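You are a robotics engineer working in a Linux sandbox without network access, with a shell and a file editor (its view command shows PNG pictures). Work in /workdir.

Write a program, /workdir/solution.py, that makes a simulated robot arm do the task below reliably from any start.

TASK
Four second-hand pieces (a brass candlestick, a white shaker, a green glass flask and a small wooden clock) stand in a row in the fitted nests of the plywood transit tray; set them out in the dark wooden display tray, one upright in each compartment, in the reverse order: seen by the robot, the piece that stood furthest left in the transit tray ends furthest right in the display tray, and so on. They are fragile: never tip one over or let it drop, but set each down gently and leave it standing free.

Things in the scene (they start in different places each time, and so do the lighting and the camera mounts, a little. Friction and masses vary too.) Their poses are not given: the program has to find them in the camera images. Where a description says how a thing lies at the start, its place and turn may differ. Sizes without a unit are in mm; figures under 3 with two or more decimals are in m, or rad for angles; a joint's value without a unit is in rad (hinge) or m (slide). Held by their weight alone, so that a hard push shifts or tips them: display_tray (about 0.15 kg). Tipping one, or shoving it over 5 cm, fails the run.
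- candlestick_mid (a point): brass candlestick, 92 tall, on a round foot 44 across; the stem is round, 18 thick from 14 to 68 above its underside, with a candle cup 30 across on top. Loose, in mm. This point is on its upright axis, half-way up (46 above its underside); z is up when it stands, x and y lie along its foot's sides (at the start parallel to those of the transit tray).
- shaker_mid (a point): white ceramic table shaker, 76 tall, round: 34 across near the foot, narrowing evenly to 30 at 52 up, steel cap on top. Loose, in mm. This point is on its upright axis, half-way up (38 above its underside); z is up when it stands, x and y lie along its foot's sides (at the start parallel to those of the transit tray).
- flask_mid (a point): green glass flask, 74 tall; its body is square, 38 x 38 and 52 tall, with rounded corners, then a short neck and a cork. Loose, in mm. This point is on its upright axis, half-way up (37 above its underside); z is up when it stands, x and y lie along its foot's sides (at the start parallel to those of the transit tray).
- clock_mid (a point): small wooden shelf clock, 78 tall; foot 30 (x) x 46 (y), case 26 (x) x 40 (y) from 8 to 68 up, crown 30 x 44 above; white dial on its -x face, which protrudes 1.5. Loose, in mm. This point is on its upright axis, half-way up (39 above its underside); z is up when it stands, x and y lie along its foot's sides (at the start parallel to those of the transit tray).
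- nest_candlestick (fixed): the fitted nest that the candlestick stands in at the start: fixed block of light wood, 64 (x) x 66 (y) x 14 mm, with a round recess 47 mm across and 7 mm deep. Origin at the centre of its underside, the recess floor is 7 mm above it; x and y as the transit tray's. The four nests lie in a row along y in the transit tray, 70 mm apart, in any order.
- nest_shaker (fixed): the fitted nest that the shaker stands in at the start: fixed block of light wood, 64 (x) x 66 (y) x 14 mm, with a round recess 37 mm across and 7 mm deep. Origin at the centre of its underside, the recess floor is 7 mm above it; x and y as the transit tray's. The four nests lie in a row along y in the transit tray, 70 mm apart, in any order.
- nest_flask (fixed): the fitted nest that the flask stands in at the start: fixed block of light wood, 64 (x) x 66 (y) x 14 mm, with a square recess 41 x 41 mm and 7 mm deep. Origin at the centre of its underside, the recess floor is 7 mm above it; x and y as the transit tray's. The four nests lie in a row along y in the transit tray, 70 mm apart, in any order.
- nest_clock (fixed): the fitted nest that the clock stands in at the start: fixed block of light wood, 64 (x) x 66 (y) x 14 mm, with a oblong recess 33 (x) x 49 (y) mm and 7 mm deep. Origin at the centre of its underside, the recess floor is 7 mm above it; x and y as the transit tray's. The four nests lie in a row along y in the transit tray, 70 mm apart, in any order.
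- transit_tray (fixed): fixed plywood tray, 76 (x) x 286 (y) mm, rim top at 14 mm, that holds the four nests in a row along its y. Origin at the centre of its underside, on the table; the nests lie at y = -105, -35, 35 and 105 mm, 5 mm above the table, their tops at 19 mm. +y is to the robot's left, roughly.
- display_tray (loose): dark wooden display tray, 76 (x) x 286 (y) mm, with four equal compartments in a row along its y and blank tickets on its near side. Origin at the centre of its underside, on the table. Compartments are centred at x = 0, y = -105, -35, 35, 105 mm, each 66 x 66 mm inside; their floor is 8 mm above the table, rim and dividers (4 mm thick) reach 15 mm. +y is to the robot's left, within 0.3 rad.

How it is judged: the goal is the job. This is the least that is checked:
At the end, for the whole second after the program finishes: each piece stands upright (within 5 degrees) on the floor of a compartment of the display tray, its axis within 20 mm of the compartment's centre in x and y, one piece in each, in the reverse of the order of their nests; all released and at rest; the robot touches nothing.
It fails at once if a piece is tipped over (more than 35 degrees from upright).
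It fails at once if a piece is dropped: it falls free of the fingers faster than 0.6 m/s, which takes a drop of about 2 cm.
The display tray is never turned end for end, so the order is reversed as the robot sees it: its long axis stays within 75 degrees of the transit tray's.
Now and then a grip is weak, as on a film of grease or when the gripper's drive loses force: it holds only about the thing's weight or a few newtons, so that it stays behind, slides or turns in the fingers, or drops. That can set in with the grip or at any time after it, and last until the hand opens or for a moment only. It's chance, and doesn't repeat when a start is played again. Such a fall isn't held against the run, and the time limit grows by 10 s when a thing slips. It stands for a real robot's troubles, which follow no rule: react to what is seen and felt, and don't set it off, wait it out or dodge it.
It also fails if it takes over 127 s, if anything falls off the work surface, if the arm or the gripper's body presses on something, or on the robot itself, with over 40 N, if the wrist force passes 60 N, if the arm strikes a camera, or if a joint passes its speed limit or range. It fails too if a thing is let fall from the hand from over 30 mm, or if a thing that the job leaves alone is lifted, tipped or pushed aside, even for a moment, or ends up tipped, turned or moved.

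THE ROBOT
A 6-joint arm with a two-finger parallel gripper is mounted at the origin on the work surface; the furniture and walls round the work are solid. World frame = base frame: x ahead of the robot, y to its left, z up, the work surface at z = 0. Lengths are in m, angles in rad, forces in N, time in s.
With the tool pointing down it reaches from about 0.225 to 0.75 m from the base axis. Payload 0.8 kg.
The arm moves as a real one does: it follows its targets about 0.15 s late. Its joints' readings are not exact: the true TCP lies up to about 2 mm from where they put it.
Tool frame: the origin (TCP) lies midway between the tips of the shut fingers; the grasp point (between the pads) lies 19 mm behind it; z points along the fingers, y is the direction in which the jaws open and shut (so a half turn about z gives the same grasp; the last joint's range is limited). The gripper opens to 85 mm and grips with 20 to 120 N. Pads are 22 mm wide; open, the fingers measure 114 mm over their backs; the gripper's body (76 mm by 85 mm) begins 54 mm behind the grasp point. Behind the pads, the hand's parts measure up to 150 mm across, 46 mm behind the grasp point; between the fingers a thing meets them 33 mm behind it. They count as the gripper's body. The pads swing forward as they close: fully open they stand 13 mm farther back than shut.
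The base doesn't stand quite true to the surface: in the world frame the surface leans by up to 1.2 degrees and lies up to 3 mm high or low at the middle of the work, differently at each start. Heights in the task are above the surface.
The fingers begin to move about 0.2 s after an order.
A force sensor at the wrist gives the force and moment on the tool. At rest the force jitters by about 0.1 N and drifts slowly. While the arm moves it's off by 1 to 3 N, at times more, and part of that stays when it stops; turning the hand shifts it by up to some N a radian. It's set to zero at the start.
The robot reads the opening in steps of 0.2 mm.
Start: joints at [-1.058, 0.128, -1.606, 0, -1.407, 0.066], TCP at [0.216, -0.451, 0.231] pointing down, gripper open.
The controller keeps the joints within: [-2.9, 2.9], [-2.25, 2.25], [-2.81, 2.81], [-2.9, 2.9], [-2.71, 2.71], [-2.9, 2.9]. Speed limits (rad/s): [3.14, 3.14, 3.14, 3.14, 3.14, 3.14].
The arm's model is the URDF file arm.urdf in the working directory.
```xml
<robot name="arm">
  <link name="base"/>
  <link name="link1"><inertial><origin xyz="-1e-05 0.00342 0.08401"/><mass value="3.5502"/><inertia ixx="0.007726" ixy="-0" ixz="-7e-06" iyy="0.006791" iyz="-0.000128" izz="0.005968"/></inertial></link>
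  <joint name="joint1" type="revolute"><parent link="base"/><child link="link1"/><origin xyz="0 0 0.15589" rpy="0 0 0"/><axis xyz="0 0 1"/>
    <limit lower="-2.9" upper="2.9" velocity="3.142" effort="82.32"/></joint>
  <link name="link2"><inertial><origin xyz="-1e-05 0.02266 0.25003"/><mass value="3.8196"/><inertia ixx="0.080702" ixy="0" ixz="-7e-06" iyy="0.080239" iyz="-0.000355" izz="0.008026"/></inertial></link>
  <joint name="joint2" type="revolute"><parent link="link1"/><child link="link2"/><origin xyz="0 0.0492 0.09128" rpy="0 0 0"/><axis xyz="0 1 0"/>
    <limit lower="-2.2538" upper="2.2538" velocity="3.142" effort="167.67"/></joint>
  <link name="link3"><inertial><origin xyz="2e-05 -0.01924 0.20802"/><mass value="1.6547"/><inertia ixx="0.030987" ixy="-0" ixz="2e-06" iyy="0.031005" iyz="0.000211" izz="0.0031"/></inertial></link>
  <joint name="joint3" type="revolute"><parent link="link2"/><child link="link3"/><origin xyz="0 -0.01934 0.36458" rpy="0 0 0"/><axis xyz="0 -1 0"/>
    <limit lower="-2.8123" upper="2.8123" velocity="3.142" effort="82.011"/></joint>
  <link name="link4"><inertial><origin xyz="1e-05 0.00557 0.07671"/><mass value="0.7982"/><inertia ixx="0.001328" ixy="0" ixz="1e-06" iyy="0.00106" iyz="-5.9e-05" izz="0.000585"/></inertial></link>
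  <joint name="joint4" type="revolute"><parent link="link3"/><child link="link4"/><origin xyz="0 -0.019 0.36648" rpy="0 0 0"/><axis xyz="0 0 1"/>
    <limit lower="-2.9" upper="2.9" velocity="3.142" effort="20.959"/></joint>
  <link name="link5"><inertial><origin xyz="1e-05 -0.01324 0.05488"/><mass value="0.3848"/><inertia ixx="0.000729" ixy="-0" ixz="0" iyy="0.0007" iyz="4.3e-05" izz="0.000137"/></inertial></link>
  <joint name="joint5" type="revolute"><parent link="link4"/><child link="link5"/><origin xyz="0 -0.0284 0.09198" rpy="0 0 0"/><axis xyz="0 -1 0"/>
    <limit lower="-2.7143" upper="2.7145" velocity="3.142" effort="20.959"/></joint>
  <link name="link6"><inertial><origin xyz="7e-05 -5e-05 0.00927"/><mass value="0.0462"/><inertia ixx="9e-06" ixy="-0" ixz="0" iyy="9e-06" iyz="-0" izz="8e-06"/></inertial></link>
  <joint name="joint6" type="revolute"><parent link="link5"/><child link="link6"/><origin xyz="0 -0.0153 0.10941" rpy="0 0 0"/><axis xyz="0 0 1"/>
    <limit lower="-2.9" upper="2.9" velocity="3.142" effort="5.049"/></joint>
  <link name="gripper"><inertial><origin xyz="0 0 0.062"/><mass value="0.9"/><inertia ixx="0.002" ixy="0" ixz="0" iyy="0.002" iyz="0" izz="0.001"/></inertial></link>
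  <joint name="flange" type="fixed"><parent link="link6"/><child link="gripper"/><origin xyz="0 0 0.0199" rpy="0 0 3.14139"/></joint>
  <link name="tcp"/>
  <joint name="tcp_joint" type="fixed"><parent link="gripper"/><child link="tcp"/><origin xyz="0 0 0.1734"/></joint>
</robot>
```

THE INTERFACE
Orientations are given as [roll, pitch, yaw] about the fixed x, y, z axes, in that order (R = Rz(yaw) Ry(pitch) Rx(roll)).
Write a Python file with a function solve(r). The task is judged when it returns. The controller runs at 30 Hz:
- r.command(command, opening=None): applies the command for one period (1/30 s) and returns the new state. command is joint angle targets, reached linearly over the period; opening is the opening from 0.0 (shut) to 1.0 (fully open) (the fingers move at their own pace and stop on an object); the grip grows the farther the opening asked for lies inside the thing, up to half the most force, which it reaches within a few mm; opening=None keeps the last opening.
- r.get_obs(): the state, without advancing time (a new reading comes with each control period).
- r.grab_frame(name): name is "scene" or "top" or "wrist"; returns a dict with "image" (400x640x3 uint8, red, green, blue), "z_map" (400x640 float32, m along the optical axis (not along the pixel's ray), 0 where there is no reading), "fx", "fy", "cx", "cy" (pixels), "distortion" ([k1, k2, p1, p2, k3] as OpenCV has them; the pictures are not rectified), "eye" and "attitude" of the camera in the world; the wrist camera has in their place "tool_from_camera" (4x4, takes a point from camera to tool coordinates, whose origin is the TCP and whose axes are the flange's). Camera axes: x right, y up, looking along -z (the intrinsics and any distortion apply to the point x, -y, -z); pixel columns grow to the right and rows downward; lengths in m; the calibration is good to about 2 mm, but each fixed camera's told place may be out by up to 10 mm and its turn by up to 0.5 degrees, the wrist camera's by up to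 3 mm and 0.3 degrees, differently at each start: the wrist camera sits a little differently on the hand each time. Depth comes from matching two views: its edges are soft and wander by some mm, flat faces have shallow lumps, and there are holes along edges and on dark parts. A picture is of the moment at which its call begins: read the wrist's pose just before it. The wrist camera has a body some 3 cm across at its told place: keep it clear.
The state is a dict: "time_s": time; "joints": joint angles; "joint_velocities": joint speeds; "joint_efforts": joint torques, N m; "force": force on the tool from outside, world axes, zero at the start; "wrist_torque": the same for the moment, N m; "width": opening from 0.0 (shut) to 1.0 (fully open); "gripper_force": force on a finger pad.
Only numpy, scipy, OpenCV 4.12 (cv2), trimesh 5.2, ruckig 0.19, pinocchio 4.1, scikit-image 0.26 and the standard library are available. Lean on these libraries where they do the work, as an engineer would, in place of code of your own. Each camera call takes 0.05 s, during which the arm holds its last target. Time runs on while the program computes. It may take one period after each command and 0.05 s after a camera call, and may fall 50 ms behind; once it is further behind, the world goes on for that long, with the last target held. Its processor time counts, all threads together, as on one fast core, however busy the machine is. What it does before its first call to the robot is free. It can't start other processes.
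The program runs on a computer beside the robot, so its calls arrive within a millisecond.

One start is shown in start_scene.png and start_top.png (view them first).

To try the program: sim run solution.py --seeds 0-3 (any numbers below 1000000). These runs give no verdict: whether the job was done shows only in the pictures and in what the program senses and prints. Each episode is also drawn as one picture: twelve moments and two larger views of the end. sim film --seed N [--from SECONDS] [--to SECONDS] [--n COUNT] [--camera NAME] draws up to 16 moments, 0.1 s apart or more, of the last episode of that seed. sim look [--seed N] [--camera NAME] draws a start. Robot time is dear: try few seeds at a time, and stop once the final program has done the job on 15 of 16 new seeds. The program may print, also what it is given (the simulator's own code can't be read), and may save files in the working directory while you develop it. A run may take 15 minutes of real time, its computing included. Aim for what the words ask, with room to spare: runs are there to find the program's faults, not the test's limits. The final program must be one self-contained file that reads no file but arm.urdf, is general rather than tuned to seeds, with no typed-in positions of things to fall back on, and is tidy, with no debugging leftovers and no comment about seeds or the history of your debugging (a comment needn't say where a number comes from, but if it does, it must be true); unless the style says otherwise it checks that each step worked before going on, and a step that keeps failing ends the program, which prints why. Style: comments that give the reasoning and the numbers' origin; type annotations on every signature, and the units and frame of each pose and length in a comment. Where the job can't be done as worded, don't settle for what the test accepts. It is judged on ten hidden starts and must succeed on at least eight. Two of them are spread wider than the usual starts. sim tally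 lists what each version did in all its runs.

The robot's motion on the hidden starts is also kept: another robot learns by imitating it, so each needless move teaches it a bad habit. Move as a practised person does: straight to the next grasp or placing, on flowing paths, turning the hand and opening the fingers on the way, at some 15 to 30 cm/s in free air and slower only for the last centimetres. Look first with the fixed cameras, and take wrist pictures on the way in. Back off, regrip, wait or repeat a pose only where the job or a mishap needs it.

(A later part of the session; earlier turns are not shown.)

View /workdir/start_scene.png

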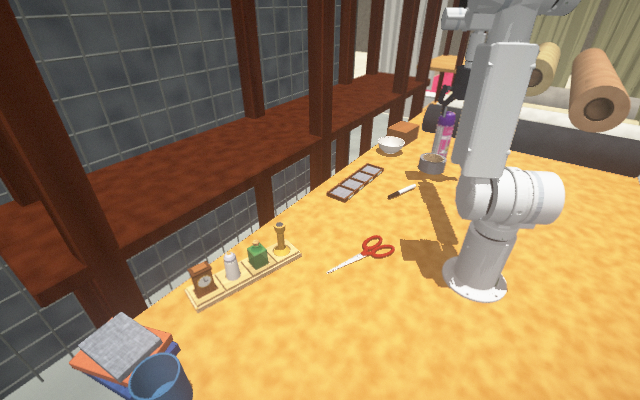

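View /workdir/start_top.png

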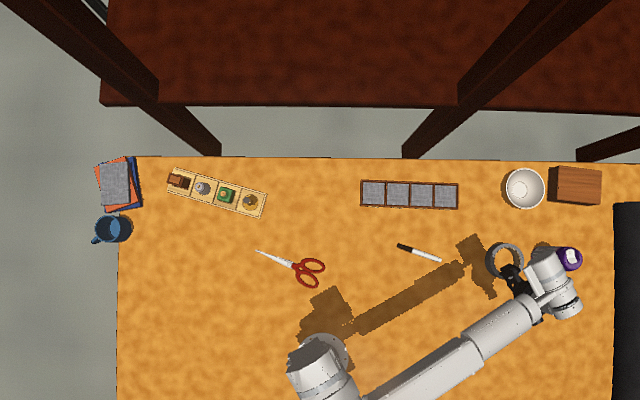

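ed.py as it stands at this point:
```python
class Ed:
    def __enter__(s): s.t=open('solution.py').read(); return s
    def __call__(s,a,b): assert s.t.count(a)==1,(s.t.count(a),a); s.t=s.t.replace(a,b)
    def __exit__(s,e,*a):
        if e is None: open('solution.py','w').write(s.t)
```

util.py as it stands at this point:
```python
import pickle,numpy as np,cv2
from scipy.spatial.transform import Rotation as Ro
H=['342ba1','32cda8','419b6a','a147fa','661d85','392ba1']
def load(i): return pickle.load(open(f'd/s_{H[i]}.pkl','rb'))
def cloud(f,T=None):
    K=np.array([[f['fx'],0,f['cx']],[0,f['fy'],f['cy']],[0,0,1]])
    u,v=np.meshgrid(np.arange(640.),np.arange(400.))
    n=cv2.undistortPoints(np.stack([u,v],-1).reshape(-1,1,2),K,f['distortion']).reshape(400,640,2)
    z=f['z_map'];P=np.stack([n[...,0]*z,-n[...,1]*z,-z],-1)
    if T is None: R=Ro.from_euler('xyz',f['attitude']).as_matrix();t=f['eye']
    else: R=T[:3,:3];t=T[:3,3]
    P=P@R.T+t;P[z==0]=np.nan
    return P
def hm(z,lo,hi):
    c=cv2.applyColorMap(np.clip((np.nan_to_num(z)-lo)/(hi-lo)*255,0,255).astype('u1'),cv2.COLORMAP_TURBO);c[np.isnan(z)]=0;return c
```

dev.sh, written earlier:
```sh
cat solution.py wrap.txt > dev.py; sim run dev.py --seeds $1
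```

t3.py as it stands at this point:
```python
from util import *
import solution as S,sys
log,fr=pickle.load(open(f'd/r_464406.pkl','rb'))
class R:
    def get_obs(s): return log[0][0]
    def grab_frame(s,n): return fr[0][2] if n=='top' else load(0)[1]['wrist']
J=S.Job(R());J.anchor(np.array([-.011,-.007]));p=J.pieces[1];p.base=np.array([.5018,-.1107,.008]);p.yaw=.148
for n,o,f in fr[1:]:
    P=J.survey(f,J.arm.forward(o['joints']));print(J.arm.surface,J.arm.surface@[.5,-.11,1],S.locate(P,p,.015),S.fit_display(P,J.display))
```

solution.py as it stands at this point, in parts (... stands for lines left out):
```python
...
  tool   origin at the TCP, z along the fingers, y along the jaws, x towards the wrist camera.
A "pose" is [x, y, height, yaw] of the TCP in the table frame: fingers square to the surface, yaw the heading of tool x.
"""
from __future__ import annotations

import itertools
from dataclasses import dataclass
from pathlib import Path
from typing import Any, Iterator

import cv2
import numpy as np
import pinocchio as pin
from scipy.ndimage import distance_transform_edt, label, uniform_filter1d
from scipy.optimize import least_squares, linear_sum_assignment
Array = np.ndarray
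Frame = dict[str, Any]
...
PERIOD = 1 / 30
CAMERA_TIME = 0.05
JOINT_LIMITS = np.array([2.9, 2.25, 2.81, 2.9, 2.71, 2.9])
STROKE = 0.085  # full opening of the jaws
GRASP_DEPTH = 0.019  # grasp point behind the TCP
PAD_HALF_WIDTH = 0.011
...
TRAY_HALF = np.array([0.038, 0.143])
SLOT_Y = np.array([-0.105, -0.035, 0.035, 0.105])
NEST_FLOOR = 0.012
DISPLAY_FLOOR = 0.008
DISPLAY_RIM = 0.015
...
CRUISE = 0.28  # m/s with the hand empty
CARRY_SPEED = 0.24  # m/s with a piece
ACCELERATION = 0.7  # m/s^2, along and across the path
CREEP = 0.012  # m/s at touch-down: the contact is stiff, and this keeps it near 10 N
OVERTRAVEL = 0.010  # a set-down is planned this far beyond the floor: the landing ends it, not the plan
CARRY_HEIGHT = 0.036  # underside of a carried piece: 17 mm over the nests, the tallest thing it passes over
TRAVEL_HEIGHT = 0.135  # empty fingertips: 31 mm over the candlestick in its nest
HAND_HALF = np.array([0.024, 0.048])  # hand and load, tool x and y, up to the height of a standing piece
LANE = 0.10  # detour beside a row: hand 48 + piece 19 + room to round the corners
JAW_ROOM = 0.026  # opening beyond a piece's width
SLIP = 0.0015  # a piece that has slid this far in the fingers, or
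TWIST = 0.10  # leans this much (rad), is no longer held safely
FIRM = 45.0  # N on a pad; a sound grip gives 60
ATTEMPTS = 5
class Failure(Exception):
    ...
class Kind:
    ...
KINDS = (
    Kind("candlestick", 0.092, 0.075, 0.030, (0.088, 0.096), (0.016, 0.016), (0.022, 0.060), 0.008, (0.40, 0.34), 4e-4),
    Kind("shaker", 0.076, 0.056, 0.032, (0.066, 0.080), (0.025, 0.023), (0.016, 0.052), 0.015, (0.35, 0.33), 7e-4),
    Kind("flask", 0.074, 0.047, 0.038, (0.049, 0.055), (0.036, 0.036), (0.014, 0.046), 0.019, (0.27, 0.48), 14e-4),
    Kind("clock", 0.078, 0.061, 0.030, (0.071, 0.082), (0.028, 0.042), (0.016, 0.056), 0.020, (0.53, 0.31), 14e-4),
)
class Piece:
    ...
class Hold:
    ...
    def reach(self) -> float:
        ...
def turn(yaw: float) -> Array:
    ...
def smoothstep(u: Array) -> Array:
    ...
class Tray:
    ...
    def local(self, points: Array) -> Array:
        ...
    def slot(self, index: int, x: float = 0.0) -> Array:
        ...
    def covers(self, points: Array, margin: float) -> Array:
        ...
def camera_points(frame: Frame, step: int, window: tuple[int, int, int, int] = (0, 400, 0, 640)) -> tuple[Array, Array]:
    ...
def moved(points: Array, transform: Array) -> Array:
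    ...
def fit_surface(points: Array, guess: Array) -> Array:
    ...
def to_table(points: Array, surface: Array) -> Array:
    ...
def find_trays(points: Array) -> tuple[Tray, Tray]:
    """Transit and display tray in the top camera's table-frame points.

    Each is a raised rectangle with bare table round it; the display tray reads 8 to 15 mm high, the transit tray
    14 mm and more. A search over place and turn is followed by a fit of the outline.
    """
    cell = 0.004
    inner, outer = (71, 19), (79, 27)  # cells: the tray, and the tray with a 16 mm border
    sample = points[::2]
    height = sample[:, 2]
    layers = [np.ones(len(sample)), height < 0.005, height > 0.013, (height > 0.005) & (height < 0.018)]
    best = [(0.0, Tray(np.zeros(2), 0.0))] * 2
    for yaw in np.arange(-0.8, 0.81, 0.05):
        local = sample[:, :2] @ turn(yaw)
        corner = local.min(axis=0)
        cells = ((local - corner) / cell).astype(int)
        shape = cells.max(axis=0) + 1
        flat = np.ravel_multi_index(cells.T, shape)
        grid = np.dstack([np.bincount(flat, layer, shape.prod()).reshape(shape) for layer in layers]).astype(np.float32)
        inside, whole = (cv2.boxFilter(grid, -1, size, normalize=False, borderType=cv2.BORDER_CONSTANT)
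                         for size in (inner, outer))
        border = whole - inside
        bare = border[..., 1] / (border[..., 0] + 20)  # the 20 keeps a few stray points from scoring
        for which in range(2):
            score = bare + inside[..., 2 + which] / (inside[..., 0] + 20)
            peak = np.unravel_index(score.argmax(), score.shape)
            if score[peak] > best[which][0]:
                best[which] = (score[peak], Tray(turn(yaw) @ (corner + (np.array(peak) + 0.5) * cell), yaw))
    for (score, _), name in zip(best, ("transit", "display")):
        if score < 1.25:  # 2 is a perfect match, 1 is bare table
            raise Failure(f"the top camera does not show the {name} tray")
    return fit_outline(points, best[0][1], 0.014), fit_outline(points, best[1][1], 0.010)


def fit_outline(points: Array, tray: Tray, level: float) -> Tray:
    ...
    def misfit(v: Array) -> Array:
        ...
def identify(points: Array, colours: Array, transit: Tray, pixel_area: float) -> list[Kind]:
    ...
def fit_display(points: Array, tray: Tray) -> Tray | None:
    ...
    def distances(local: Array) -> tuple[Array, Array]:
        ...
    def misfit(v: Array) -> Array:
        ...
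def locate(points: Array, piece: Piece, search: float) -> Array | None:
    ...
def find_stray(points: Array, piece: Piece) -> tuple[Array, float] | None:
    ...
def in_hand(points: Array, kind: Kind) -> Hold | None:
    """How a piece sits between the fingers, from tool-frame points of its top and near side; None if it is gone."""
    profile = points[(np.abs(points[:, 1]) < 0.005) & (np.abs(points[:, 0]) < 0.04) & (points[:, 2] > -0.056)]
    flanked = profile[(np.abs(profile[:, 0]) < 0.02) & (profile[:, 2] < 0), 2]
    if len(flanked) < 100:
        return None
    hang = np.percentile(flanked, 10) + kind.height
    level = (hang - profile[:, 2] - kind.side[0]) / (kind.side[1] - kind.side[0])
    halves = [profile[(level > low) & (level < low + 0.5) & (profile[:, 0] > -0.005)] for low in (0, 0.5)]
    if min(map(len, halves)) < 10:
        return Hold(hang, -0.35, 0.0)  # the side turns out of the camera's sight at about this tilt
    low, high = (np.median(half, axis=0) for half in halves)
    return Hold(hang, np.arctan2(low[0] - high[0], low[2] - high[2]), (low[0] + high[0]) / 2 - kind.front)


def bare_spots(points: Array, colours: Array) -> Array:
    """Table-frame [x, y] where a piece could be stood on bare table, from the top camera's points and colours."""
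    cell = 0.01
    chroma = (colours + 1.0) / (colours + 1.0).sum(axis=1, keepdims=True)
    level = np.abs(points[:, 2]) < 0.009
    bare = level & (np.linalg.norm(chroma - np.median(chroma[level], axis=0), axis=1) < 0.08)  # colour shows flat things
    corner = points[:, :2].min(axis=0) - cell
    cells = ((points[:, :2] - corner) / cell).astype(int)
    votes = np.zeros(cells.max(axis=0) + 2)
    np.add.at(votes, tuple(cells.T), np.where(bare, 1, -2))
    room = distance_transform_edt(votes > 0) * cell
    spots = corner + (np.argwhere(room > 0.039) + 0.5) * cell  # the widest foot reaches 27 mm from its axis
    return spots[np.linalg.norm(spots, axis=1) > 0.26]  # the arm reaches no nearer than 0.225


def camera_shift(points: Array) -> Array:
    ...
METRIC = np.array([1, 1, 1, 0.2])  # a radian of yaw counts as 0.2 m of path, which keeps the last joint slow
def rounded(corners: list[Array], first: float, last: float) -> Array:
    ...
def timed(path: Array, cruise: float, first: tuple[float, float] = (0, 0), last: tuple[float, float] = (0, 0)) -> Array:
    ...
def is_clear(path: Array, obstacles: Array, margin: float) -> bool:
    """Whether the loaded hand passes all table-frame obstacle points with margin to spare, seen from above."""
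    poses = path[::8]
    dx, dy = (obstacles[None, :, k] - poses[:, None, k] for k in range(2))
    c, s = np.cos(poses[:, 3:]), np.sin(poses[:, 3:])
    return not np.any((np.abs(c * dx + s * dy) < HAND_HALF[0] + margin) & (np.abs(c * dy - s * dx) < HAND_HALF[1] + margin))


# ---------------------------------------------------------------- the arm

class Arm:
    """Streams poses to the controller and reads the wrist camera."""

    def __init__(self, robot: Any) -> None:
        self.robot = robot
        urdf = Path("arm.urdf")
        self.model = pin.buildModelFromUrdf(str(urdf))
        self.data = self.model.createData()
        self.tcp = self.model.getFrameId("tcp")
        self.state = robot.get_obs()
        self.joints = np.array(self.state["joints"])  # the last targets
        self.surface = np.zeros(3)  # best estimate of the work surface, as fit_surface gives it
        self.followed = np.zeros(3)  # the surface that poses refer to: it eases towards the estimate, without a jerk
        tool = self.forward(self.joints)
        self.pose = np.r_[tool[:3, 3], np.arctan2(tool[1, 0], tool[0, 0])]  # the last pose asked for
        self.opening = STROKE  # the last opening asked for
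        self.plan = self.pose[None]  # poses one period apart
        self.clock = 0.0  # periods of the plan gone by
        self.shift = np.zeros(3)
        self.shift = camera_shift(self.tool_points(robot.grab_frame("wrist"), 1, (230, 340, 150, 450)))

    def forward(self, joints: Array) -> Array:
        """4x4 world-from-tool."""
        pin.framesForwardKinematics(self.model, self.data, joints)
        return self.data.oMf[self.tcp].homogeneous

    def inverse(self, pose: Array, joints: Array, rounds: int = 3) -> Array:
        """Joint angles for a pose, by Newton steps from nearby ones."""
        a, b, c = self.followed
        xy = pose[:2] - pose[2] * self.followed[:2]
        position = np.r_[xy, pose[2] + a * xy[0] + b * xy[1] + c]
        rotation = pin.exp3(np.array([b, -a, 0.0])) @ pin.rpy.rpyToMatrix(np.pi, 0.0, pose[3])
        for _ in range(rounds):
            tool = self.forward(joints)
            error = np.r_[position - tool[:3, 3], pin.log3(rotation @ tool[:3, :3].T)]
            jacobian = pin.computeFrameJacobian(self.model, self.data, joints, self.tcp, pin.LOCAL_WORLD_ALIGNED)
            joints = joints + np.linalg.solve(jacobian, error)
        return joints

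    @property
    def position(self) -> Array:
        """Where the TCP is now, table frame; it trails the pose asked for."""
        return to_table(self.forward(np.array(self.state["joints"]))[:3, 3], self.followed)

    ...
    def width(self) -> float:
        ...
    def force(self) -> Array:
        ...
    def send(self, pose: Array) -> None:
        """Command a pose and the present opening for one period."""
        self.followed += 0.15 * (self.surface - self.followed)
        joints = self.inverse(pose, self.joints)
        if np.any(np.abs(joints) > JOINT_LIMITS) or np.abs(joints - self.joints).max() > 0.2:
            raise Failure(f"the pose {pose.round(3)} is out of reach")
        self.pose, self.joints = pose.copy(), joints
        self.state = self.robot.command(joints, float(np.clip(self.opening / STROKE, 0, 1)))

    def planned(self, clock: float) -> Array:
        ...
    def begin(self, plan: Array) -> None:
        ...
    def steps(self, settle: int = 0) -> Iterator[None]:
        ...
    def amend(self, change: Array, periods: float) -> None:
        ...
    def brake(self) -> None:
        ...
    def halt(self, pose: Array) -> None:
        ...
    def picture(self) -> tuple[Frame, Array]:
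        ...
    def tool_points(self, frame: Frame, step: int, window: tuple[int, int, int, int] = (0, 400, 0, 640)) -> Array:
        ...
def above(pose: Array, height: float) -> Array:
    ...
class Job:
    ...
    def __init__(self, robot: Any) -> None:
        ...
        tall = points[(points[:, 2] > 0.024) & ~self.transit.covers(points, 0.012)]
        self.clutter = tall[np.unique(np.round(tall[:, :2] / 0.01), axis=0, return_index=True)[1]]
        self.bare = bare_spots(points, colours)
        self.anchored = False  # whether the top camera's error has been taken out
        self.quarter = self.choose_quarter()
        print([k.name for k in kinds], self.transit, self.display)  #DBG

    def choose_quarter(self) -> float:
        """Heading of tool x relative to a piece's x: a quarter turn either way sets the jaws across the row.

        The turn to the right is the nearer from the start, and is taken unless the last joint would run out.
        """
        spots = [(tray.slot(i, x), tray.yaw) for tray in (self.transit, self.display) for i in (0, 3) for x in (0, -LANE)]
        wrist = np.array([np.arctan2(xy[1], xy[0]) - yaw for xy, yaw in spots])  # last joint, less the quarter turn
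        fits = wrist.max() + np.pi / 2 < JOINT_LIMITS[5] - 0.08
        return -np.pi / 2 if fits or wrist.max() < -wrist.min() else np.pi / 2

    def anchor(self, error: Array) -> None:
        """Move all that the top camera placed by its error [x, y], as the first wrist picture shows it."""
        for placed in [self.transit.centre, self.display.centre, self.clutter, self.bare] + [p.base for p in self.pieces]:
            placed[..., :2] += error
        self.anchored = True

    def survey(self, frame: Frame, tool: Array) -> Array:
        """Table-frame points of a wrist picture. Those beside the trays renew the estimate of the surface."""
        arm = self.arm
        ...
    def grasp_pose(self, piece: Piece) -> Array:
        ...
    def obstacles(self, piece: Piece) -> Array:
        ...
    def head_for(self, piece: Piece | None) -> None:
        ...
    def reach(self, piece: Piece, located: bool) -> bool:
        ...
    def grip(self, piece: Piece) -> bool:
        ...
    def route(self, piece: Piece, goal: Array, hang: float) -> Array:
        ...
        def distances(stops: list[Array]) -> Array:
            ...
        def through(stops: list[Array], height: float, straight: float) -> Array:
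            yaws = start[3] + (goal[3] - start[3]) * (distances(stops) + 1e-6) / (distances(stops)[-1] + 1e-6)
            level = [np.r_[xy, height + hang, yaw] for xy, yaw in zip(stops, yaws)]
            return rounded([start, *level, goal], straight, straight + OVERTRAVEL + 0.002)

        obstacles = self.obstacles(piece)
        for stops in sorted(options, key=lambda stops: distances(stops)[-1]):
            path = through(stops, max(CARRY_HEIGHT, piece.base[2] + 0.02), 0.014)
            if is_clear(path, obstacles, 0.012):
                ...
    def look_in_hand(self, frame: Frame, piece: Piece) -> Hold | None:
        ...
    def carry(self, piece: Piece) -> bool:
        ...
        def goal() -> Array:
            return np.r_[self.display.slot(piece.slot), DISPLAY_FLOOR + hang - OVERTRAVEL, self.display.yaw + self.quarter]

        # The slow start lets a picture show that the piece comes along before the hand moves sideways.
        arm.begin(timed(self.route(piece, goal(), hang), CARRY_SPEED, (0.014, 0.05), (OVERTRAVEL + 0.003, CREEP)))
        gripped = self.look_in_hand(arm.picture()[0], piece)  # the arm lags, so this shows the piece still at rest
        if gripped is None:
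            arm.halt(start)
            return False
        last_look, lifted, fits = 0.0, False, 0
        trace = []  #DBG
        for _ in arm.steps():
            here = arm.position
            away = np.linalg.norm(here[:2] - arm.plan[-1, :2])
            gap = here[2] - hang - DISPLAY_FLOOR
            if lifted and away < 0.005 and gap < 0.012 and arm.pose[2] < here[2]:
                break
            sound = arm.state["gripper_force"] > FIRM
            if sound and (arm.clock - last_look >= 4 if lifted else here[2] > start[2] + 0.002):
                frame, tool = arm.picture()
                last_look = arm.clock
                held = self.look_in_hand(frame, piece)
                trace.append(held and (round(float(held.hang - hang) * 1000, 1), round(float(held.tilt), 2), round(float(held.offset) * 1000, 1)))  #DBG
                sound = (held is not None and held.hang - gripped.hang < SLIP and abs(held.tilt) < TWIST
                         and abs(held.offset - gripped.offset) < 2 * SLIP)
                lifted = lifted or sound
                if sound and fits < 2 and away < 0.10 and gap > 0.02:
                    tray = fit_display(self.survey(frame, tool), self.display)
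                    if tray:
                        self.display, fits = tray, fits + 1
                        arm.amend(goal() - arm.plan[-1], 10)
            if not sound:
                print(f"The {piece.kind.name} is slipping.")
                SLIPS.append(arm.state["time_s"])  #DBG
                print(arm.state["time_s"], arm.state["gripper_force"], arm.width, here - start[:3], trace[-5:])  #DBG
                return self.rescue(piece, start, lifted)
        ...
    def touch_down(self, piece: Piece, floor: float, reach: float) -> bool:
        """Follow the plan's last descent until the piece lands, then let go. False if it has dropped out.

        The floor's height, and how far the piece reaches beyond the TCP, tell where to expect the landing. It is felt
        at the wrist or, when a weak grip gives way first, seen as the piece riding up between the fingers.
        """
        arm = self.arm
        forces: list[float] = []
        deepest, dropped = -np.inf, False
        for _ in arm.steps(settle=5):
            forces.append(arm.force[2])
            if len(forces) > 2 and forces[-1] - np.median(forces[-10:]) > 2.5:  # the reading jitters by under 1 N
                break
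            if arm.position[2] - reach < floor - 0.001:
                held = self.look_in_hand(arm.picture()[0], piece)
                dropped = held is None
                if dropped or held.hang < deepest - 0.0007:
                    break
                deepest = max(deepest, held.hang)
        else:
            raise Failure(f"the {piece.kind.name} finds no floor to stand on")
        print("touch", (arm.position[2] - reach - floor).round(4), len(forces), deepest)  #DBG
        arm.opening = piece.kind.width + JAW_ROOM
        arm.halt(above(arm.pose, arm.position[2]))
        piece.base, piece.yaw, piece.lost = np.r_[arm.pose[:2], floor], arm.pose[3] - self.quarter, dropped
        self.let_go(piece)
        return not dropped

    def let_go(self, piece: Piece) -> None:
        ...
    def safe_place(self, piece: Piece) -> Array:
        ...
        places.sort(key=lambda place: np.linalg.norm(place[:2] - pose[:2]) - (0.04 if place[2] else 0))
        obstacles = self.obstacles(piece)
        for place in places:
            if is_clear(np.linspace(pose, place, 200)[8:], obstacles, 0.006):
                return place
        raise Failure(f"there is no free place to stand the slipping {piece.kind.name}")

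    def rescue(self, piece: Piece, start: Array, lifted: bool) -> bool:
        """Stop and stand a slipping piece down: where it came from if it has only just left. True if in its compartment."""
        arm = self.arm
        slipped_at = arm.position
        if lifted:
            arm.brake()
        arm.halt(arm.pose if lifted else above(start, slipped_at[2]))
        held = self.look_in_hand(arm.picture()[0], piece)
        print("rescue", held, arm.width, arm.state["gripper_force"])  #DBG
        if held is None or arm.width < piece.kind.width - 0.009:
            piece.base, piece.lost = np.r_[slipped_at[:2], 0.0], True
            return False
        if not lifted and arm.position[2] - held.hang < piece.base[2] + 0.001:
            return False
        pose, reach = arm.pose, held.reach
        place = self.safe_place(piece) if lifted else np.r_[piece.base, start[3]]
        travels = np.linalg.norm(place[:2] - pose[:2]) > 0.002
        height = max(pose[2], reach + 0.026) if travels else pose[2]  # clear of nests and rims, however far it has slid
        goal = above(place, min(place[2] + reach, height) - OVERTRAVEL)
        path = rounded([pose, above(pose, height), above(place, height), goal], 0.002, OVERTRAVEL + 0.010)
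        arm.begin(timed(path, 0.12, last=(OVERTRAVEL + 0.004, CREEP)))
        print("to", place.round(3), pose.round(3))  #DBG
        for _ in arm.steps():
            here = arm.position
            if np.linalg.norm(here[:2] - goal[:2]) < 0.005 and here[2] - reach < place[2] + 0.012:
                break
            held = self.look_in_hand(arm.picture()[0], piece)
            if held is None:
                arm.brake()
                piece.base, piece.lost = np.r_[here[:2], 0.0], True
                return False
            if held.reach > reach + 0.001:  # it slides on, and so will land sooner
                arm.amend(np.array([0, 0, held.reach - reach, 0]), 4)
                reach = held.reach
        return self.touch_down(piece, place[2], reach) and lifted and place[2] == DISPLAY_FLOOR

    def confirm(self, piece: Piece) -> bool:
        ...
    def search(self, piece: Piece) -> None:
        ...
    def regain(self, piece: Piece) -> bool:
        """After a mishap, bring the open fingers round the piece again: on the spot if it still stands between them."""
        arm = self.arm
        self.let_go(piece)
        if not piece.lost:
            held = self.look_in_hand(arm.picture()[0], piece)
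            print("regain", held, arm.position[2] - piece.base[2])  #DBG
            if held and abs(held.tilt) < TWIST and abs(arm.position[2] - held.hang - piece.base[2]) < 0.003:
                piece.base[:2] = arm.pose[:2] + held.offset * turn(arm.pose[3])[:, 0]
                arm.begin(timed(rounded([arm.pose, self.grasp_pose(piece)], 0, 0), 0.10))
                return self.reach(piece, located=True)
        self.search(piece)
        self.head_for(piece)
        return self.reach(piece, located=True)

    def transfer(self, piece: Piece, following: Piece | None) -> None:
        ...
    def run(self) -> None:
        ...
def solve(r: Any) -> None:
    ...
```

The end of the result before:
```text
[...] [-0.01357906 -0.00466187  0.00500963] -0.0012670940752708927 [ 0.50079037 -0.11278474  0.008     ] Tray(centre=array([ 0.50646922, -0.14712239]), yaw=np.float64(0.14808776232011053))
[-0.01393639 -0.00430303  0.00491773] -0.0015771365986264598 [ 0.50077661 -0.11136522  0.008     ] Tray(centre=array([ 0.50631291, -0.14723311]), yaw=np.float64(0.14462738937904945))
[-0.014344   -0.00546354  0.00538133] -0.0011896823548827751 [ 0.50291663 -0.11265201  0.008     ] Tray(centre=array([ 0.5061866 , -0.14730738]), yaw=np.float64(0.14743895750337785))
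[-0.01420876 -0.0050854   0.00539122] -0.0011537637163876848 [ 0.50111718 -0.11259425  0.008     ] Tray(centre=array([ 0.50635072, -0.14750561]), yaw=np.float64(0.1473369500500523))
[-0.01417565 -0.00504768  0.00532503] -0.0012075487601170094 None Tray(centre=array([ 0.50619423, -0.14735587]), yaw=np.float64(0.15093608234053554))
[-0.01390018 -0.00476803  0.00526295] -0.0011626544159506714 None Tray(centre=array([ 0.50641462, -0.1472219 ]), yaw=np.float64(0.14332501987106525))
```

```bash
cd /workdir; cat > inj.txt <<'E'

class _R(_R):
    n=0; since=None; active=False; skip=False
    def command(s,q,op=None):
        o=s.o
        if s.since is None and o['gripper_force']>45 and op<o['width']: s.since=o['time_s']; s.w=o['width']; s.fired=False
        if s.since is not None and op>s.w+.1:
            s.skip=s.fired; s.since=None; s.active=False
        if s.since is not None and not s.fired and not s.skip and s.n<len(PLAN) and o['time_s']-s.since>PLAN[s.n][1]:
            s.mode=PLAN[s.n][0]; s.n+=1; s.fired=s.active=True; s.k=0; print('INJECT',s.mode,round(o['time_s'],2))
        cmd=op
        if s.active:
            s.k+=1
            if s.mode=='drop': cmd=s.w+.06
            if s.mode=='blip': cmd=s.w+(.02 if s.w>.4 else .035) if s.k<=3 else op
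            if s.mode=='weak': cmd=s.w+(.008 if s.w>.4 else .018)
        s.o=s.r.command(q,cmd); s.log.append((s.o,q.copy(),cmd))
        if s.active and s.mode=='blip': return {**s.o,'gripper_force':60.}
        return s.o
E
cat > inj.sh <<'E'
(cat solution.py wrap.txt inj.txt; echo "PLAN=$2") > dev.py; sim run dev.py --seeds $1 | grep -vE "^    (seen|carry|placed \[)"
E
bash inj.sh 10 "[('weak',1.5),('blip',1.8),('weak',.8),('blip',1.0)]"; bash inj.sh 11 "[('drop',1.5),('drop',1.8),('drop',1.6),('drop',1.3)]"
```

```text
seed 10: ran (42.56 s, 0.19 s of it while the program computed)
  peaks (forces smoothed over 0.04 s; joint_speed as a share of its limit): {'wrist_N': 10.54, 'joint_speed': 0.31}
  printed:
    ['clock', 'shaker', 'candlestick', 'flask'] Tray(centre=array([ 0.48673333, -0.31987722]), yaw=np.float64(0.17968462336964514)) Tray(centre=array([0.44439812, 0.18454749]), yaw=np.float64(-0.20092334534776132))
    INJECT weak 4.76
    The clock is slipping.
    4.975 3.3157718181610107 0.0297440281030445 [-0.12718312  0.14193036  0.02473053] [(1.1, -0.01, -0.2), (1.1, 0.0, -0.1), (1.1, -0.0, -0.2), (1.0, -0.0, -0.2), (1.1, 0.01, -0.2)]
    rescue None 0.03046364168618267 0.0
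    search (array([ 3.72778296e-01, -2.41099834e-01,  3.82778836e-05]), np.float64(0.5039601929563775)) [ 0.3797391  -0.28265961  0.        ]
    The clock is slipping.
    8.9583 41.61713898181915 0.029024414519906325 [-0.00128558  0.00080141  0.00242139] []
    rescue Hold(hang=np.float64(0.04271396809264971), tilt=np.float64(-0.0022423535441337818), offset=np.float64(-0.00026940800817866137)) 0.02926428571428572 36.5488064289093
    to [ 0.373 -0.241  0.    -1.067] [ 0.373 -0.241  0.044 -1.067]
    touch -0.0007 14 -inf
    regain Hold(hang=np.float64(0.04209307236955786), tilt=np.float64(-0.0052336061800490824), offset=np.float64(-0.000283311719744498)) 0.041567894530671265
    INJECT blip 12.49
    The clock is slipping.
    12.7417 60.0 0.031902868852459014 [0.04498562 0.26053338 0.03638421] [(0.6, 0.0, 0.2), (0.7, 0.0, 0.2), (0.7, -0.0, 0.2), (0.6, -0.01, 0.2), (7.6, -0.0, 0.2)]
    rescue Hold(hang=np.float64(0.06545813660951504), tilt=np.float64(0.15712911258902637), offset=np.float64(0.016694071566696413)) 0.027585187353629977 60.0
    to [ 0.496  0.06   0.    -1.511] [ 0.431  0.091  0.078 -1.511]
    touch -0.0026 17 0.06546156730815432
    regain Hold(hang=np.float64(0.06854711673123005), tilt=np.float64(0.014721141932143888), offset=np.float64(0.01906517687564076)) 0.06600559055023864
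    touch 0.0027 7 -inf
    INJECT weak 24.07
    The shaker is slipping.
    24.2917 28.86409633734729 0.029024414519906325 [-0.08275907 -0.0012515   0.02447433] [(2.5, 0.04, -0.7), (2.6, 0.04, -0.8), (2.4, 0.04, -0.7), (2.5, 0.04, -0.8)]
    rescue Hold(hang=np.float64(0.03925468901476373), tilt=np.float64(0.036040474061210866), offset=np.float64(-0.0006782865371622766)) 0.0297440281030445 15.846286734449677
    to [ 0.387 -0.322  0.    -1.475] [ 0.387 -0.322  0.073 -1.475]
    touch -0.0026 17 0.03927030426828859
    regain Hold(hang=np.float64(0.03893120050518952), tilt=np.float64(0.03961514328288266), offset=np.float64(-0.0005724214270117524)) 0.03731273199500108
    touch 0.0 11 -inf
    The candlestick is slipping.
    34.8083 20.551369339227676 0.02782505854800937 [2.99739041e-05 5.02882425e-05 3.14250610e-04] []
    rescue Hold(hang=np.float64(0.056696777163010394), tilt=np.float64(0.0071113213149171265), offset=np.float64(0.000838970761410554)) 0.028064929742388757 15.613422989845276
    regain Hold(hang=np.float64(0.05650163764261896), tilt=np.float64(0.004198741961819432), offset=np.float64(0.00044025244751096614)) 0.056718291319009684
    INJECT blip 37.12
    The candlestick is slipping.
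    37.475 60.0 0.024226990632318503 [-0.10485714  0.04109822  0.02507904] [(0.1, 0.01, 0.1), (0.0, 0.01, -0.0), (0.0, 0.01, 0.1), (0.0, 0.01, 0.1), None]
    rescue None 0.017990339578454334 60.0
    search None [ 0.37453451 -0.23862684  0.        ]
    search None [ 0.37453451 -0.23862684  0.        ]
    search None [ 0.37453451 -0.23862684  0.        ]
    Stopped: the candlestick is not to be found standing.
    log bf5cdd
seed 10 drawn, picture: /workdir/pics/film_23_10.png
1 run
seed 11: ran (49.71 s, 0.28 s of it while the program computed)
  peaks (forces smoothed over 0.04 s; joint_speed as a share of its limit): {'wrist_N': 14.5, 'joint_speed': 0.32}
  printed:
    ['clock', 'candlestick', 'flask', 'shaker'] Tray(centre=array([ 0.49106062, -0.28453681]), yaw=np.float64(-0.2006418334666245)) Tray(centre=array([0.3985976 , 0.11535001]), yaw=np.float64(-0.2707754488589882))
    INJECT drop 4.84
    The clock is slipping.
    5.0583 0.0792295066639781 0.03022377049180328 [-0.08237224  0.18496105  0.02474539] [(0.3, 0.01, 0.0), (0.3, 0.01, -0.0), (0.3, 0.0, -0.0), (0.3, -0.0, -0.0), (0.2, 0.0, 0.0)]
    rescue None 0.03406170960187354 0.0
    search (array([ 0.40130112, -0.15271485,  0.00049327]), np.float64(-0.36870573133181833)) [ 0.39731575 -0.20117427  0.        ]
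    touch 0.0009 11 -inf
    INJECT drop 17.54
    The candlestick is slipping.
    17.7583 8.169467970728874 0.02830480093676815 [-0.08580939  0.25251994  0.02475468] [(-0.3, -0.01, 0.6), (-0.3, -0.01, 0.6), (-0.3, -0.0, 0.5), (-0.4, -0.01, 0.6), (-0.4, -0.0, 0.6)]
    rescue None 0.03214274004683841 0.0
    search (array([ 0.40968892, -0.05208384,  0.00106457]), np.float64(-0.2006418334666245)) [ 0.40858921 -0.06470542  0.        ]
    touch 0.0013 10 -inf
    INJECT drop 29.14
    The flask is slipping.
    29.3583 7.895468279173201e-08 0.03813951990632318 [-0.1037886   0.20219749  0.02449188] [(0.5, 0.01, 0.1), (0.4, 0.02, 0.1), (0.4, 0.02, 0.1), (0.4, 0.01, 0.2), (0.4, 0.02, 0.2)]
    rescue Hold(hang=np.float64(0.0518809623850756), tilt=-0.35, offset=0.0) 0.041977459016393444 0.0
    to [ 0.401  0.086  0.008 -1.846] [ 0.404  0.008  0.064 -1.832]
    search (array([ 0.40154028, -0.01661453,  0.01496118]), np.float64(-0.04997794628086255)) [0.40278917 0.00804277 0.        ]
    touch -0.0 13 -inf
    INJECT drop 39.98
    The shaker is slipping.
    40.1917 20.42065555602676 0.029504156908665105 [-0.116224    0.16691858  0.02358871] [(2.1, 0.06, -0.6), (2.0, 0.06, -0.7), (2.0, 0.05, -0.7), (2.0, 0.05, -0.7), (2.1, 0.05, -0.7)]
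    rescue Hold(hang=np.float64(0.06130547791770688), tilt=np.float64(0.03685066821788162), offset=np.float64(0.0061392251201633045)) 0.03310222482435598 0.22997899126494303
    to [ 0.385  0.017  0.008 -1.847] [ 0.386  0.014  0.065 -1.84 ]
    touch 0.0056 18 0.060456674317402044
    The shaker does not stand as it should.
    search (array([0.38412365, 0.00613821, 0.00693286]), np.float64(-0.2758569083805895)) [0.38467408 0.01705086 0.008     ]
    touch -0.0008 11 -inf
    All four pieces stand in the display tray.
    log 11a10a
seed 11 drawn, picture: /workdir/pics/film_24_11.png
1 run
```

```bash
cd /workdir; sim film --seed 10 --from 37.1 --to 38.3 --n 12 --camera wrist; sim film --seed 11 --from 29.2 --to 30.7 --n 16 --camera wrist
```

View /workdir/pics/film_23_10.png

```text
picture: /workdir/pics/part_0_10.png
picture: /workdir/pics/part_1_11.png
```

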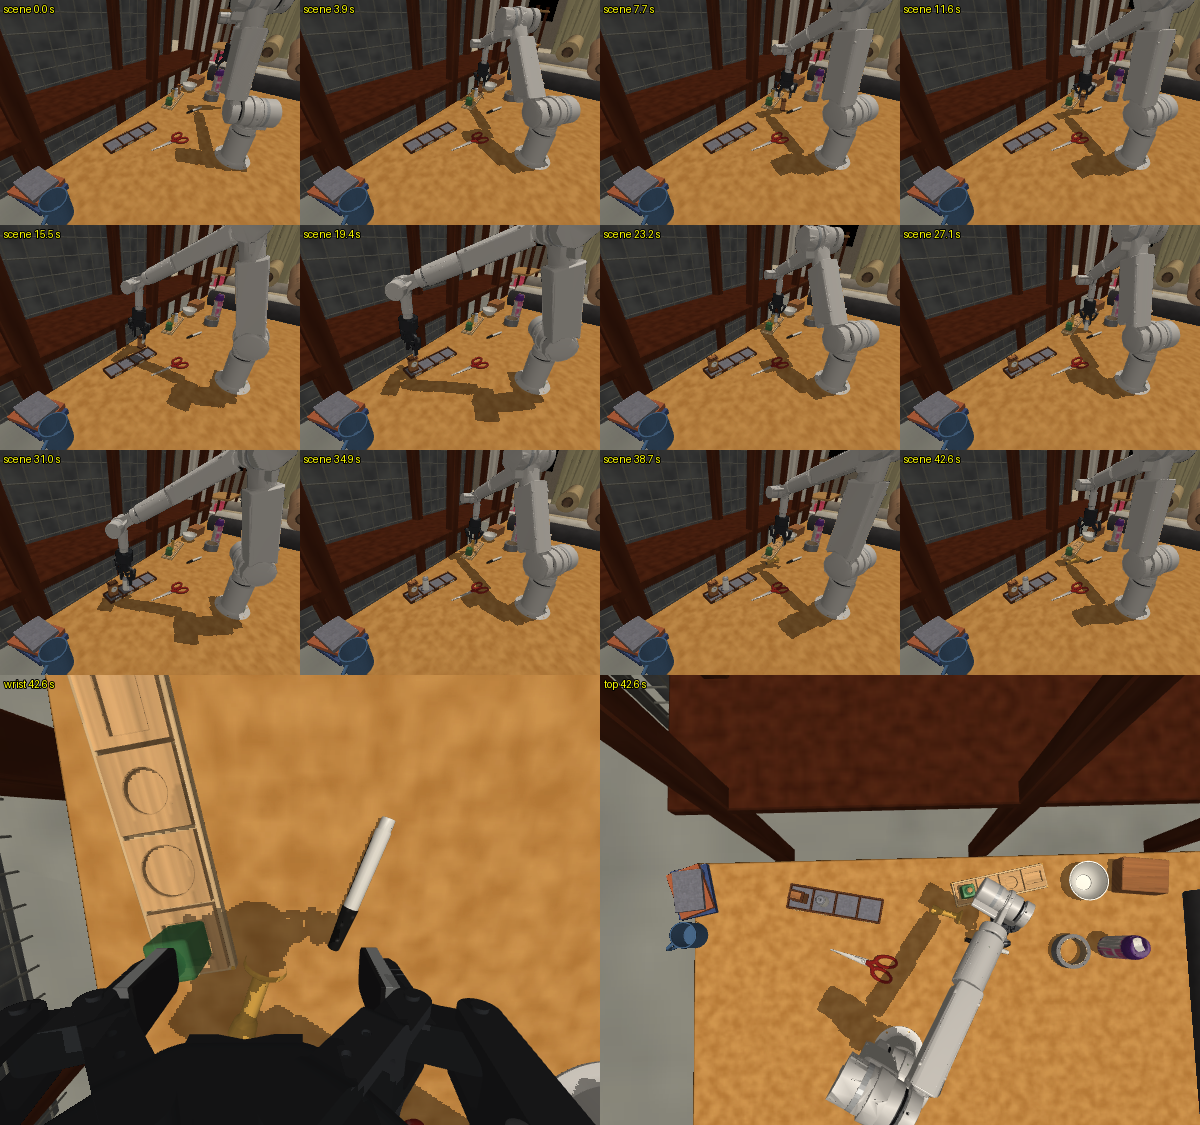

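```bash
cd /workdir; python3 - <<'E'
from ed import Ed
with Ed() as rep:
    rep("np.percentile(flanked, 10)","np.percentile(flanked, 5)")
    rep("piece.base[2]) < 0.003:","piece.base[2]) < 0.004:")
    rep("> 2.5:  # the reading jitters by under 1 N","> 4.0:  # N: beyond what motion adds to it")
    rep("lifted and away < 0.005 and gap < 0.012 and","lifted and away < 0.02 and gap < 0.010 and")
    rep("goal[:2]) < 0.005 and here","goal[:2]) < 0.015 and here")
    rep("self.rescue(piece, start, lifted)","self.rescue(piece, start)")
    rep("start: Array, lifted: bool) -> bool:","start: Array) -> bool:")
    s=rep.t
    a=s.index("        slipped_at = arm.position");b=s.index("        pose, reach = arm.pose")
    rep.t=s[:a]+'''        slipped_at = arm.position
        left = np.linalg.norm(arm.pose[:2] - start[:2]) > 0.006
        if left:
            arm.brake()
        arm.halt(arm.pose if left else above(start, slipped_at[2]))
        held = self.look_in_hand(arm.picture()[0], piece)
        print("rescue", left, held, arm.width, arm.state["gripper_force"])  #DBG
        underside = arm.position[2] - held.hang if held else 0.0
        if held and not left and underside < piece.base[2] + 0.001:  # it stayed behind
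            return False
        if not held or underside < 0.002 or arm.state["gripper_force"] < 0.5 or arm.width < piece.kind.width - 0.009:
            piece.base, piece.lost = np.r_[slipped_at[:2], 0.0], True  # it has come down by itself
            return False
'''+s[b:]
    rep("self.safe_place(piece) if lifted else","self.safe_place(piece) if left else")
    rep("reach) and lifted and","reach) and left and")
    s=rep.t
    a=s.index("    def choose_quarter");b=s.index("    def anchor")
    rep.t=s[:a]+'''    def choose_quarter(self) -> float:
        """Heading of tool x relative to a piece's x: a quarter turn either way sets the jaws across the row.

        The turn to the right is much nearer the start, and is taken unless the last joint would run out. That
        matters most at the fitted nests; a compartment has room for a piece that is turned a little.
        """
        def shortfall(tray: Tray, quarter: float) -> float:
            ends = [self.arm.last_joint(tray.slot(end), tray.yaw + quarter) for end in (0, 3)]
            return max(np.abs(ends).max() - WRIST_RANGE, 0.0)

        right, left = (5 * shortfall(self.transit, q) + shortfall(self.display, q) for q in (-np.pi / 2, np.pi / 2))
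        return -np.pi / 2 if right < left + 0.08 else np.pi / 2

'''+s[b:]
    rep("STROKE = ","WRIST_RANGE = JOINT_LIMITS[5] - 0.03\nNEAREST = 0.25  # from the base axis; the arm's own limit is 0.225\nSTROKE = ")
    rep("> 0.26]  # the arm reaches no nearer than 0.225","> NEAREST]")
    rep("            if is_clear(path, obstacles, 0.012):","            if np.linalg.norm(path[:, :2], axis=1).min() > NEAREST and is_clear(path, obstacles, 0.012):")
    rep("        joints = self.inverse(pose, self.joints)\n","        joints = self.inverse(pose, self.joints)\n        joints[5] = np.clip(joints[5], -WRIST_RANGE, WRIST_RANGE)  # costs only some yaw, as the hand points down\n")
    rep("    @property\n    def position",'''    @staticmethod
    def last_joint(xy: Array, yaw: float) -> float:
        """The last joint's angle with the hand pointing down at xy; the URDF puts it 33 mm beside the arm's plane."""
        return np.arctan2(xy[1], xy[0]) + np.arcsin(0.033 / np.linalg.norm(xy)) - yaw

    @property
    def position''')
    rep("""        urdf = Path("arm.urdf")
        self.model = pin.buildModelFromUrdf(str(urdf))""","""        self.model = pin.buildModelFromUrdf("arm.urdf")""")
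    rep("from pathlib import Path\n","")
    rep("joints: Array, rounds: int = 3)","joints: Array)");rep("range(rounds)","range(3)")
E
cat > t4.py <<'E'
from util import *
import solution as S,glob,itertools
from scipy.optimize import linear_sum_assignment as lsa
def spy(c):
    t=sorted(sum(c[i,p[i]] for i in range(4)) for p in itertools.permutations(range(4)));print('id',np.round(t[:2],1),end=' ');return lsa(c)
S.linear_sum_assignment=spy
o0,f0=load(0)
tops=[load(i)[1]['top'] for i in range(6)]
for g in glob.glob('d/r_*'):
    try: tops.append([f for n,o,f in pickle.load(open(g,'rb'))[1] if n=='top'][0])
    except Exception: pass
ft=S.find_trays
def spy2(P):
    a,b=ft(P)
    Q=P.copy();Q[a.covers(Q,.012)|b.covers(Q,.012),2]=0
    try: print('DECOY',ft(Q),end=' ')
    except S.Failure as e: print(e,end=' ')
    return a,b
S.find_trays=spy2
for top in tops:
    class R:
        def get_obs(s): return o0
        def grab_frame(s,n): return top if n=='top' else f0['wrist']
    J=S.Job(R())
print(J.arm.last_joint(J.arm.pose[:2],J.arm.pose[3]))
E
sed 's/^    for (score, _), name in zip/    print([round(float(b[0]),2) for b in best],end=" ")\n&/' solution.py > sol2.py; sed 's/import solution/import sol2/' t4.py | python3 - | cut -c1-170
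```

```text
[1.64, 1.61] [1.42, 1.18] the top camera does not show the display tray id [ 5.6 13. ] ['candlestick', 'flask', 'shaker', 'clock'] Tray(centre=array([ 0.4544148 , -0.2618
[1.64, 1.56] [1.45, 1.14] the top camera does not show the display tray id [ 5.  12.1] ['shaker', 'candlestick', 'clock', 'flask'] Tray(centre=array([0.38413437, 0.348637
[1.64, 1.62] [1.41, 1.14] the top camera does not show the display tray id [ 4.7 12.5] ['flask', 'candlestick', 'clock', 'shaker'] Tray(centre=array([ 0.39155347, -0.3037
[1.63, 1.63] [1.37, 1.15] the top camera does not show the display tray id [ 6.4 14.1] ['candlestick', 'clock', 'shaker', 'flask'] Tray(centre=array([0.43018451, 0.210500
[1.61, 1.6] [1.46, 1.14] the top camera does not show the display tray id [ 4.3 12.6] ['clock', 'flask', 'shaker', 'candlestick'] Tray(centre=array([ 0.43420418, -0.11029
[1.61, 1.56] [1.41, 1.17] the top camera does not show the display tray id [ 5.2 14.6] ['flask', 'clock', 'shaker', 'candlestick'] Tray(centre=array([0.46832775, 0.350972
[1.61, 1.58] [1.46, 1.13] the top camera does not show the display tray id [ 7.6 15.1] ['candlestick', 'shaker', 'clock', 'flask'] Tray(centre=array([ 0.41744483, -0.2685
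[1.62, 1.65] [1.44, 1.18] the top camera does not show the display tray id [ 6.4 15.6] ['clock', 'shaker', 'candlestick', 'flask'] Tray(centre=array([ 0.48673333, -0.3198
[1.65, 1.48] [1.43, 1.17] the top camera does not show the display tray id [ 6.6 13.7] ['candlestick', 'flask', 'clock', 'shaker'] Tray(centre=array([0.42511071, 0.266362
[1.6, 1.55] [1.45, 1.14] the top camera does not show the display tray id [ 6.5 16. ] ['flask', 'clock', 'shaker', 'candlestick'] Tray(centre=array([0.46860485, 0.3515639
[1.62, 1.63] [1.5, 1.14] the top camera does not show the display tray id [ 4.6 13.7] ['shaker', 'clock', 'candlestick', 'flask'] Tray(centre=array([0.48535901, 0.3447583
[1.63, 1.6] [1.46, 1.14] the top camera does not show the display tray id [ 4.4 12.4] ['candlestick', 'shaker', 'flask', 'clock'] Tray(centre=array([ 0.47982782, -0.28380
[1.6, 1.61] [1.46, 1.12] the top camera does not show the display tray id [ 5.3 14.6] ['clock', 'candlestick', 'flask', 'shaker'] Tray(centre=array([ 0.49106062, -0.28453
[1.61, 1.62] [1.4, 1.13] the top camera does not show the display tray id [ 4.2 13. ] ['clock', 'flask', 'shaker', 'candlestick'] Tray(centre=array([ 0.43385095, -0.11093
0.06612587169181383
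```

```bash
cd /workdir; python3 - <<'E'
from ed import Ed
with Ed() as rep:
    rep("""    layers = [np.ones(len(sample)), height < 0.005, height > 0.013, (height > 0.005) & (height < 0.018)]
""","""    layers = [np.ones(len(sample)), height < 0.005, height > 0.013, (height > 0.005) & (height < 0.018), height > 0.028]
""")
    rep("""        for which in range(2):
            score = bare + inside[..., 2 + which] / (inside[..., 0] + 20)
""","""        raised, low, tall = (inside[..., k] / (inside[..., 0] + 20) for k in (2, 3, 4))
        for which, score in enumerate((bare + raised - 2 * np.abs(tall - 0.25), bare + low)):
""")
    rep("""    14 mm and more. A search over place and turn is followed by a fit of the outline.""","""    14 mm and more, and its pieces cover a quarter of it. A search over place and turn is followed by a fit of the
    outline.""")
    rep("if score < 1.25:","if score < 1.2:")
E
sed 's/^    for (score, _), name in zip/    print([round(float(b[0]),2) for b in best],end=" ")\n&/' solution.py > sol2.py; sed 's/import solution/import sol2/' t4.py | python3 - | cut -c1-130
sed -i 's/^PLAN.*//' dev.py
(sed 's/return -np.pi \/ 2 if right < left + 0.08 else np.pi \/ 2/return np.pi \/ 2/' solution.py; cat wrap.txt) > dev.py; sim run dev.py --seeds 12;  bash dev.sh 13
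```

```text
[1.53, 1.61] [1.24, 1.18] the top camera does not show the display tray id [ 5.6 13. ] ['candlestick', 'flask', 'shaker', 'clock']
[1.59, 1.56] [1.24, 1.14] the top camera does not show the display tray id [ 5.  12.1] ['shaker', 'candlestick', 'clock', 'flask']
[1.62, 1.62] [1.22, 1.14] the top camera does not show the display tray id [ 4.7 12.5] ['flask', 'candlestick', 'clock', 'shaker']
[1.59, 1.63] [1.21, 1.15] the top camera does not show the display tray id [ 6.4 14.1] ['candlestick', 'clock', 'shaker', 'flask']
[1.56, 1.6] [1.23, 1.14] the top camera does not show the display tray id [ 4.3 12.6] ['clock', 'flask', 'shaker', 'candlestick'] 
[1.56, 1.56] [1.19, 1.17] the top camera does not show the transit tray id [ 5.2 14.6] ['flask', 'clock', 'shaker', 'candlestick']
[1.56, 1.58] [1.21, 1.13] the top camera does not show the display tray id [ 7.6 15.1] ['candlestick', 'shaker', 'clock', 'flask']
[1.58, 1.65] [1.21, 1.18] the top camera does not show the display tray id [ 6.4 15.6] ['clock', 'shaker', 'candlestick', 'flask']
[1.55, 1.48] [1.24, 1.17] the top camera does not show the display tray id [ 6.6 13.7] ['candlestick', 'flask', 'clock', 'shaker']
[1.56, 1.55] [1.19, 1.14] the top camera does not show the transit tray id [ 6.5 16. ] ['flask', 'clock', 'shaker', 'candlestick']
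[1.5, 1.63] [1.21, 1.14] the top camera does not show the display tray id [ 4.6 13.7] ['shaker', 'clock', 'candlestick', 'flask'] 
[1.57, 1.6] [1.2, 1.14] the top camera does not show the transit tray id [ 4.4 12.4] ['candlestick', 'shaker', 'flask', 'clock'] T
[1.52, 1.61] [1.22, 1.12] the top camera does not show the display tray id [ 5.3 14.6] ['clock', 'candlestick', 'flask', 'shaker']
[1.59, 1.62] [1.23, 1.13] the top camera does not show the display tray id [ 4.2 13. ] ['clock', 'flask', 'shaker', 'candlestick']
0.06612587169181383
seed 12: ran (37.03 s, 0.26 s of it while the program computed)
  peaks (forces smoothed over 0.04 s; joint_speed as a share of its limit): {'wrist_N': 10.01, 'joint_speed': 0.23}
  printed:
    ['candlestick', 'shaker', 'flask', 'clock'] Tray(centre=array([0.47346504, 0.27962422]), yaw=np.float64(-0.22611329402119126)) Tray(centre=array([ 0.41372366, -0.29659971]), yaw=np.float64(-0.17925468352721521))
    seen [0.441 0.155 0.177] [-0.0028 -0.0105  0.    ]
    carry 2 10 [-1.2  -0.01 -0.9 ] [-1.1   0.01 -0.3 ]
    touch 0.0005 10 -inf
    placed [-0.0001 -0.0003]
    seen [0.461 0.209 0.13 ] [0.0002 0.0003 0.    ]
    carry 2 15 [ 1.    0.04 -1.5 ] [ 1.1   0.05 -1.3 ]
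    touch 0.0008 9 -inf
    placed [0.0002 0.0008]
    seen [0.475 0.28  0.129] [-0.0008 -0.0003  0.    ]
    carry 2 17 [-0.4  0.  -1.2] [-0.2   0.01 -1.  ]
    touch 0.0006 11 -inf
    placed [-0.0002  0.0002]
    seen [0.49  0.347 0.129] [-0.0018 -0.0006  0.    ]
    carry 2 20 [-0.9  -0.01 -0.5 ] [-0.8   0.01 -0.3 ]
    touch 0.0004 11 -inf
    placed [0.0011 0.0004]
    All four pieces stand in the display tray.
    log dea9e3
seed 12 drawn, picture: /workdir/pics/film_25_12.png
1 run
seed 13: ran (33.47 s, 0.23 s of it while the program computed)
  peaks (forces smoothed over 0.04 s; joint_speed as a share of its limit): {'wrist_N': 10.14, 'joint_speed': 0.32}
  printed:
    ['candlestick', 'shaker', 'flask', 'clock'] Tray(centre=array([0.48391631, 0.23125075]), yaw=np.float64(-0.2787368566024341)) Tray(centre=array([ 0.48542104, -0.24644319]), yaw=np.float64(-0.14030845023266775))
    seen [0.444 0.103 0.177] [-0.0113 -0.0085  0.    ]
    carry 2 8 [-1.3  -0.01  1.1 ] [-1.2 -0.   1.4]
    touch 0.0002 11 -inf
    placed [ 0.0005 -0.0034]
    seen [0.465 0.161 0.131] [-0.0003 -0.0027  0.    ]
    carry 2 13 [ 0.9   0.03 -1.6 ] [ 1.1   0.04 -1.5 ]
    touch 0.0006 9 -inf
    placed [-0.     -0.0001]
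    seen [0.482 0.227 0.131] [ 0.0001 -0.0018  0.    ]
    carry 2 15 [-0.6  0.  -0.7] [-0.4   0.02 -0.6 ]
    touch 0.0004 11 -inf
    placed [ 0.0003 -0.0007]
    seen [0.5   0.296 0.13 ] [-0.0001 -0.0015  0.    ]
    carry 2 18 [-1.   -0.01 -0.3 ] [-0.8   0.01 -0.2 ]
    touch 0.0003 11 -inf
    placed [ 0.001  -0.0008]
    All four pieces stand in the display tray.
    log cbfec4
seed 13 drawn, picture: /workdir/pics/film_26_13.png
1 run
```

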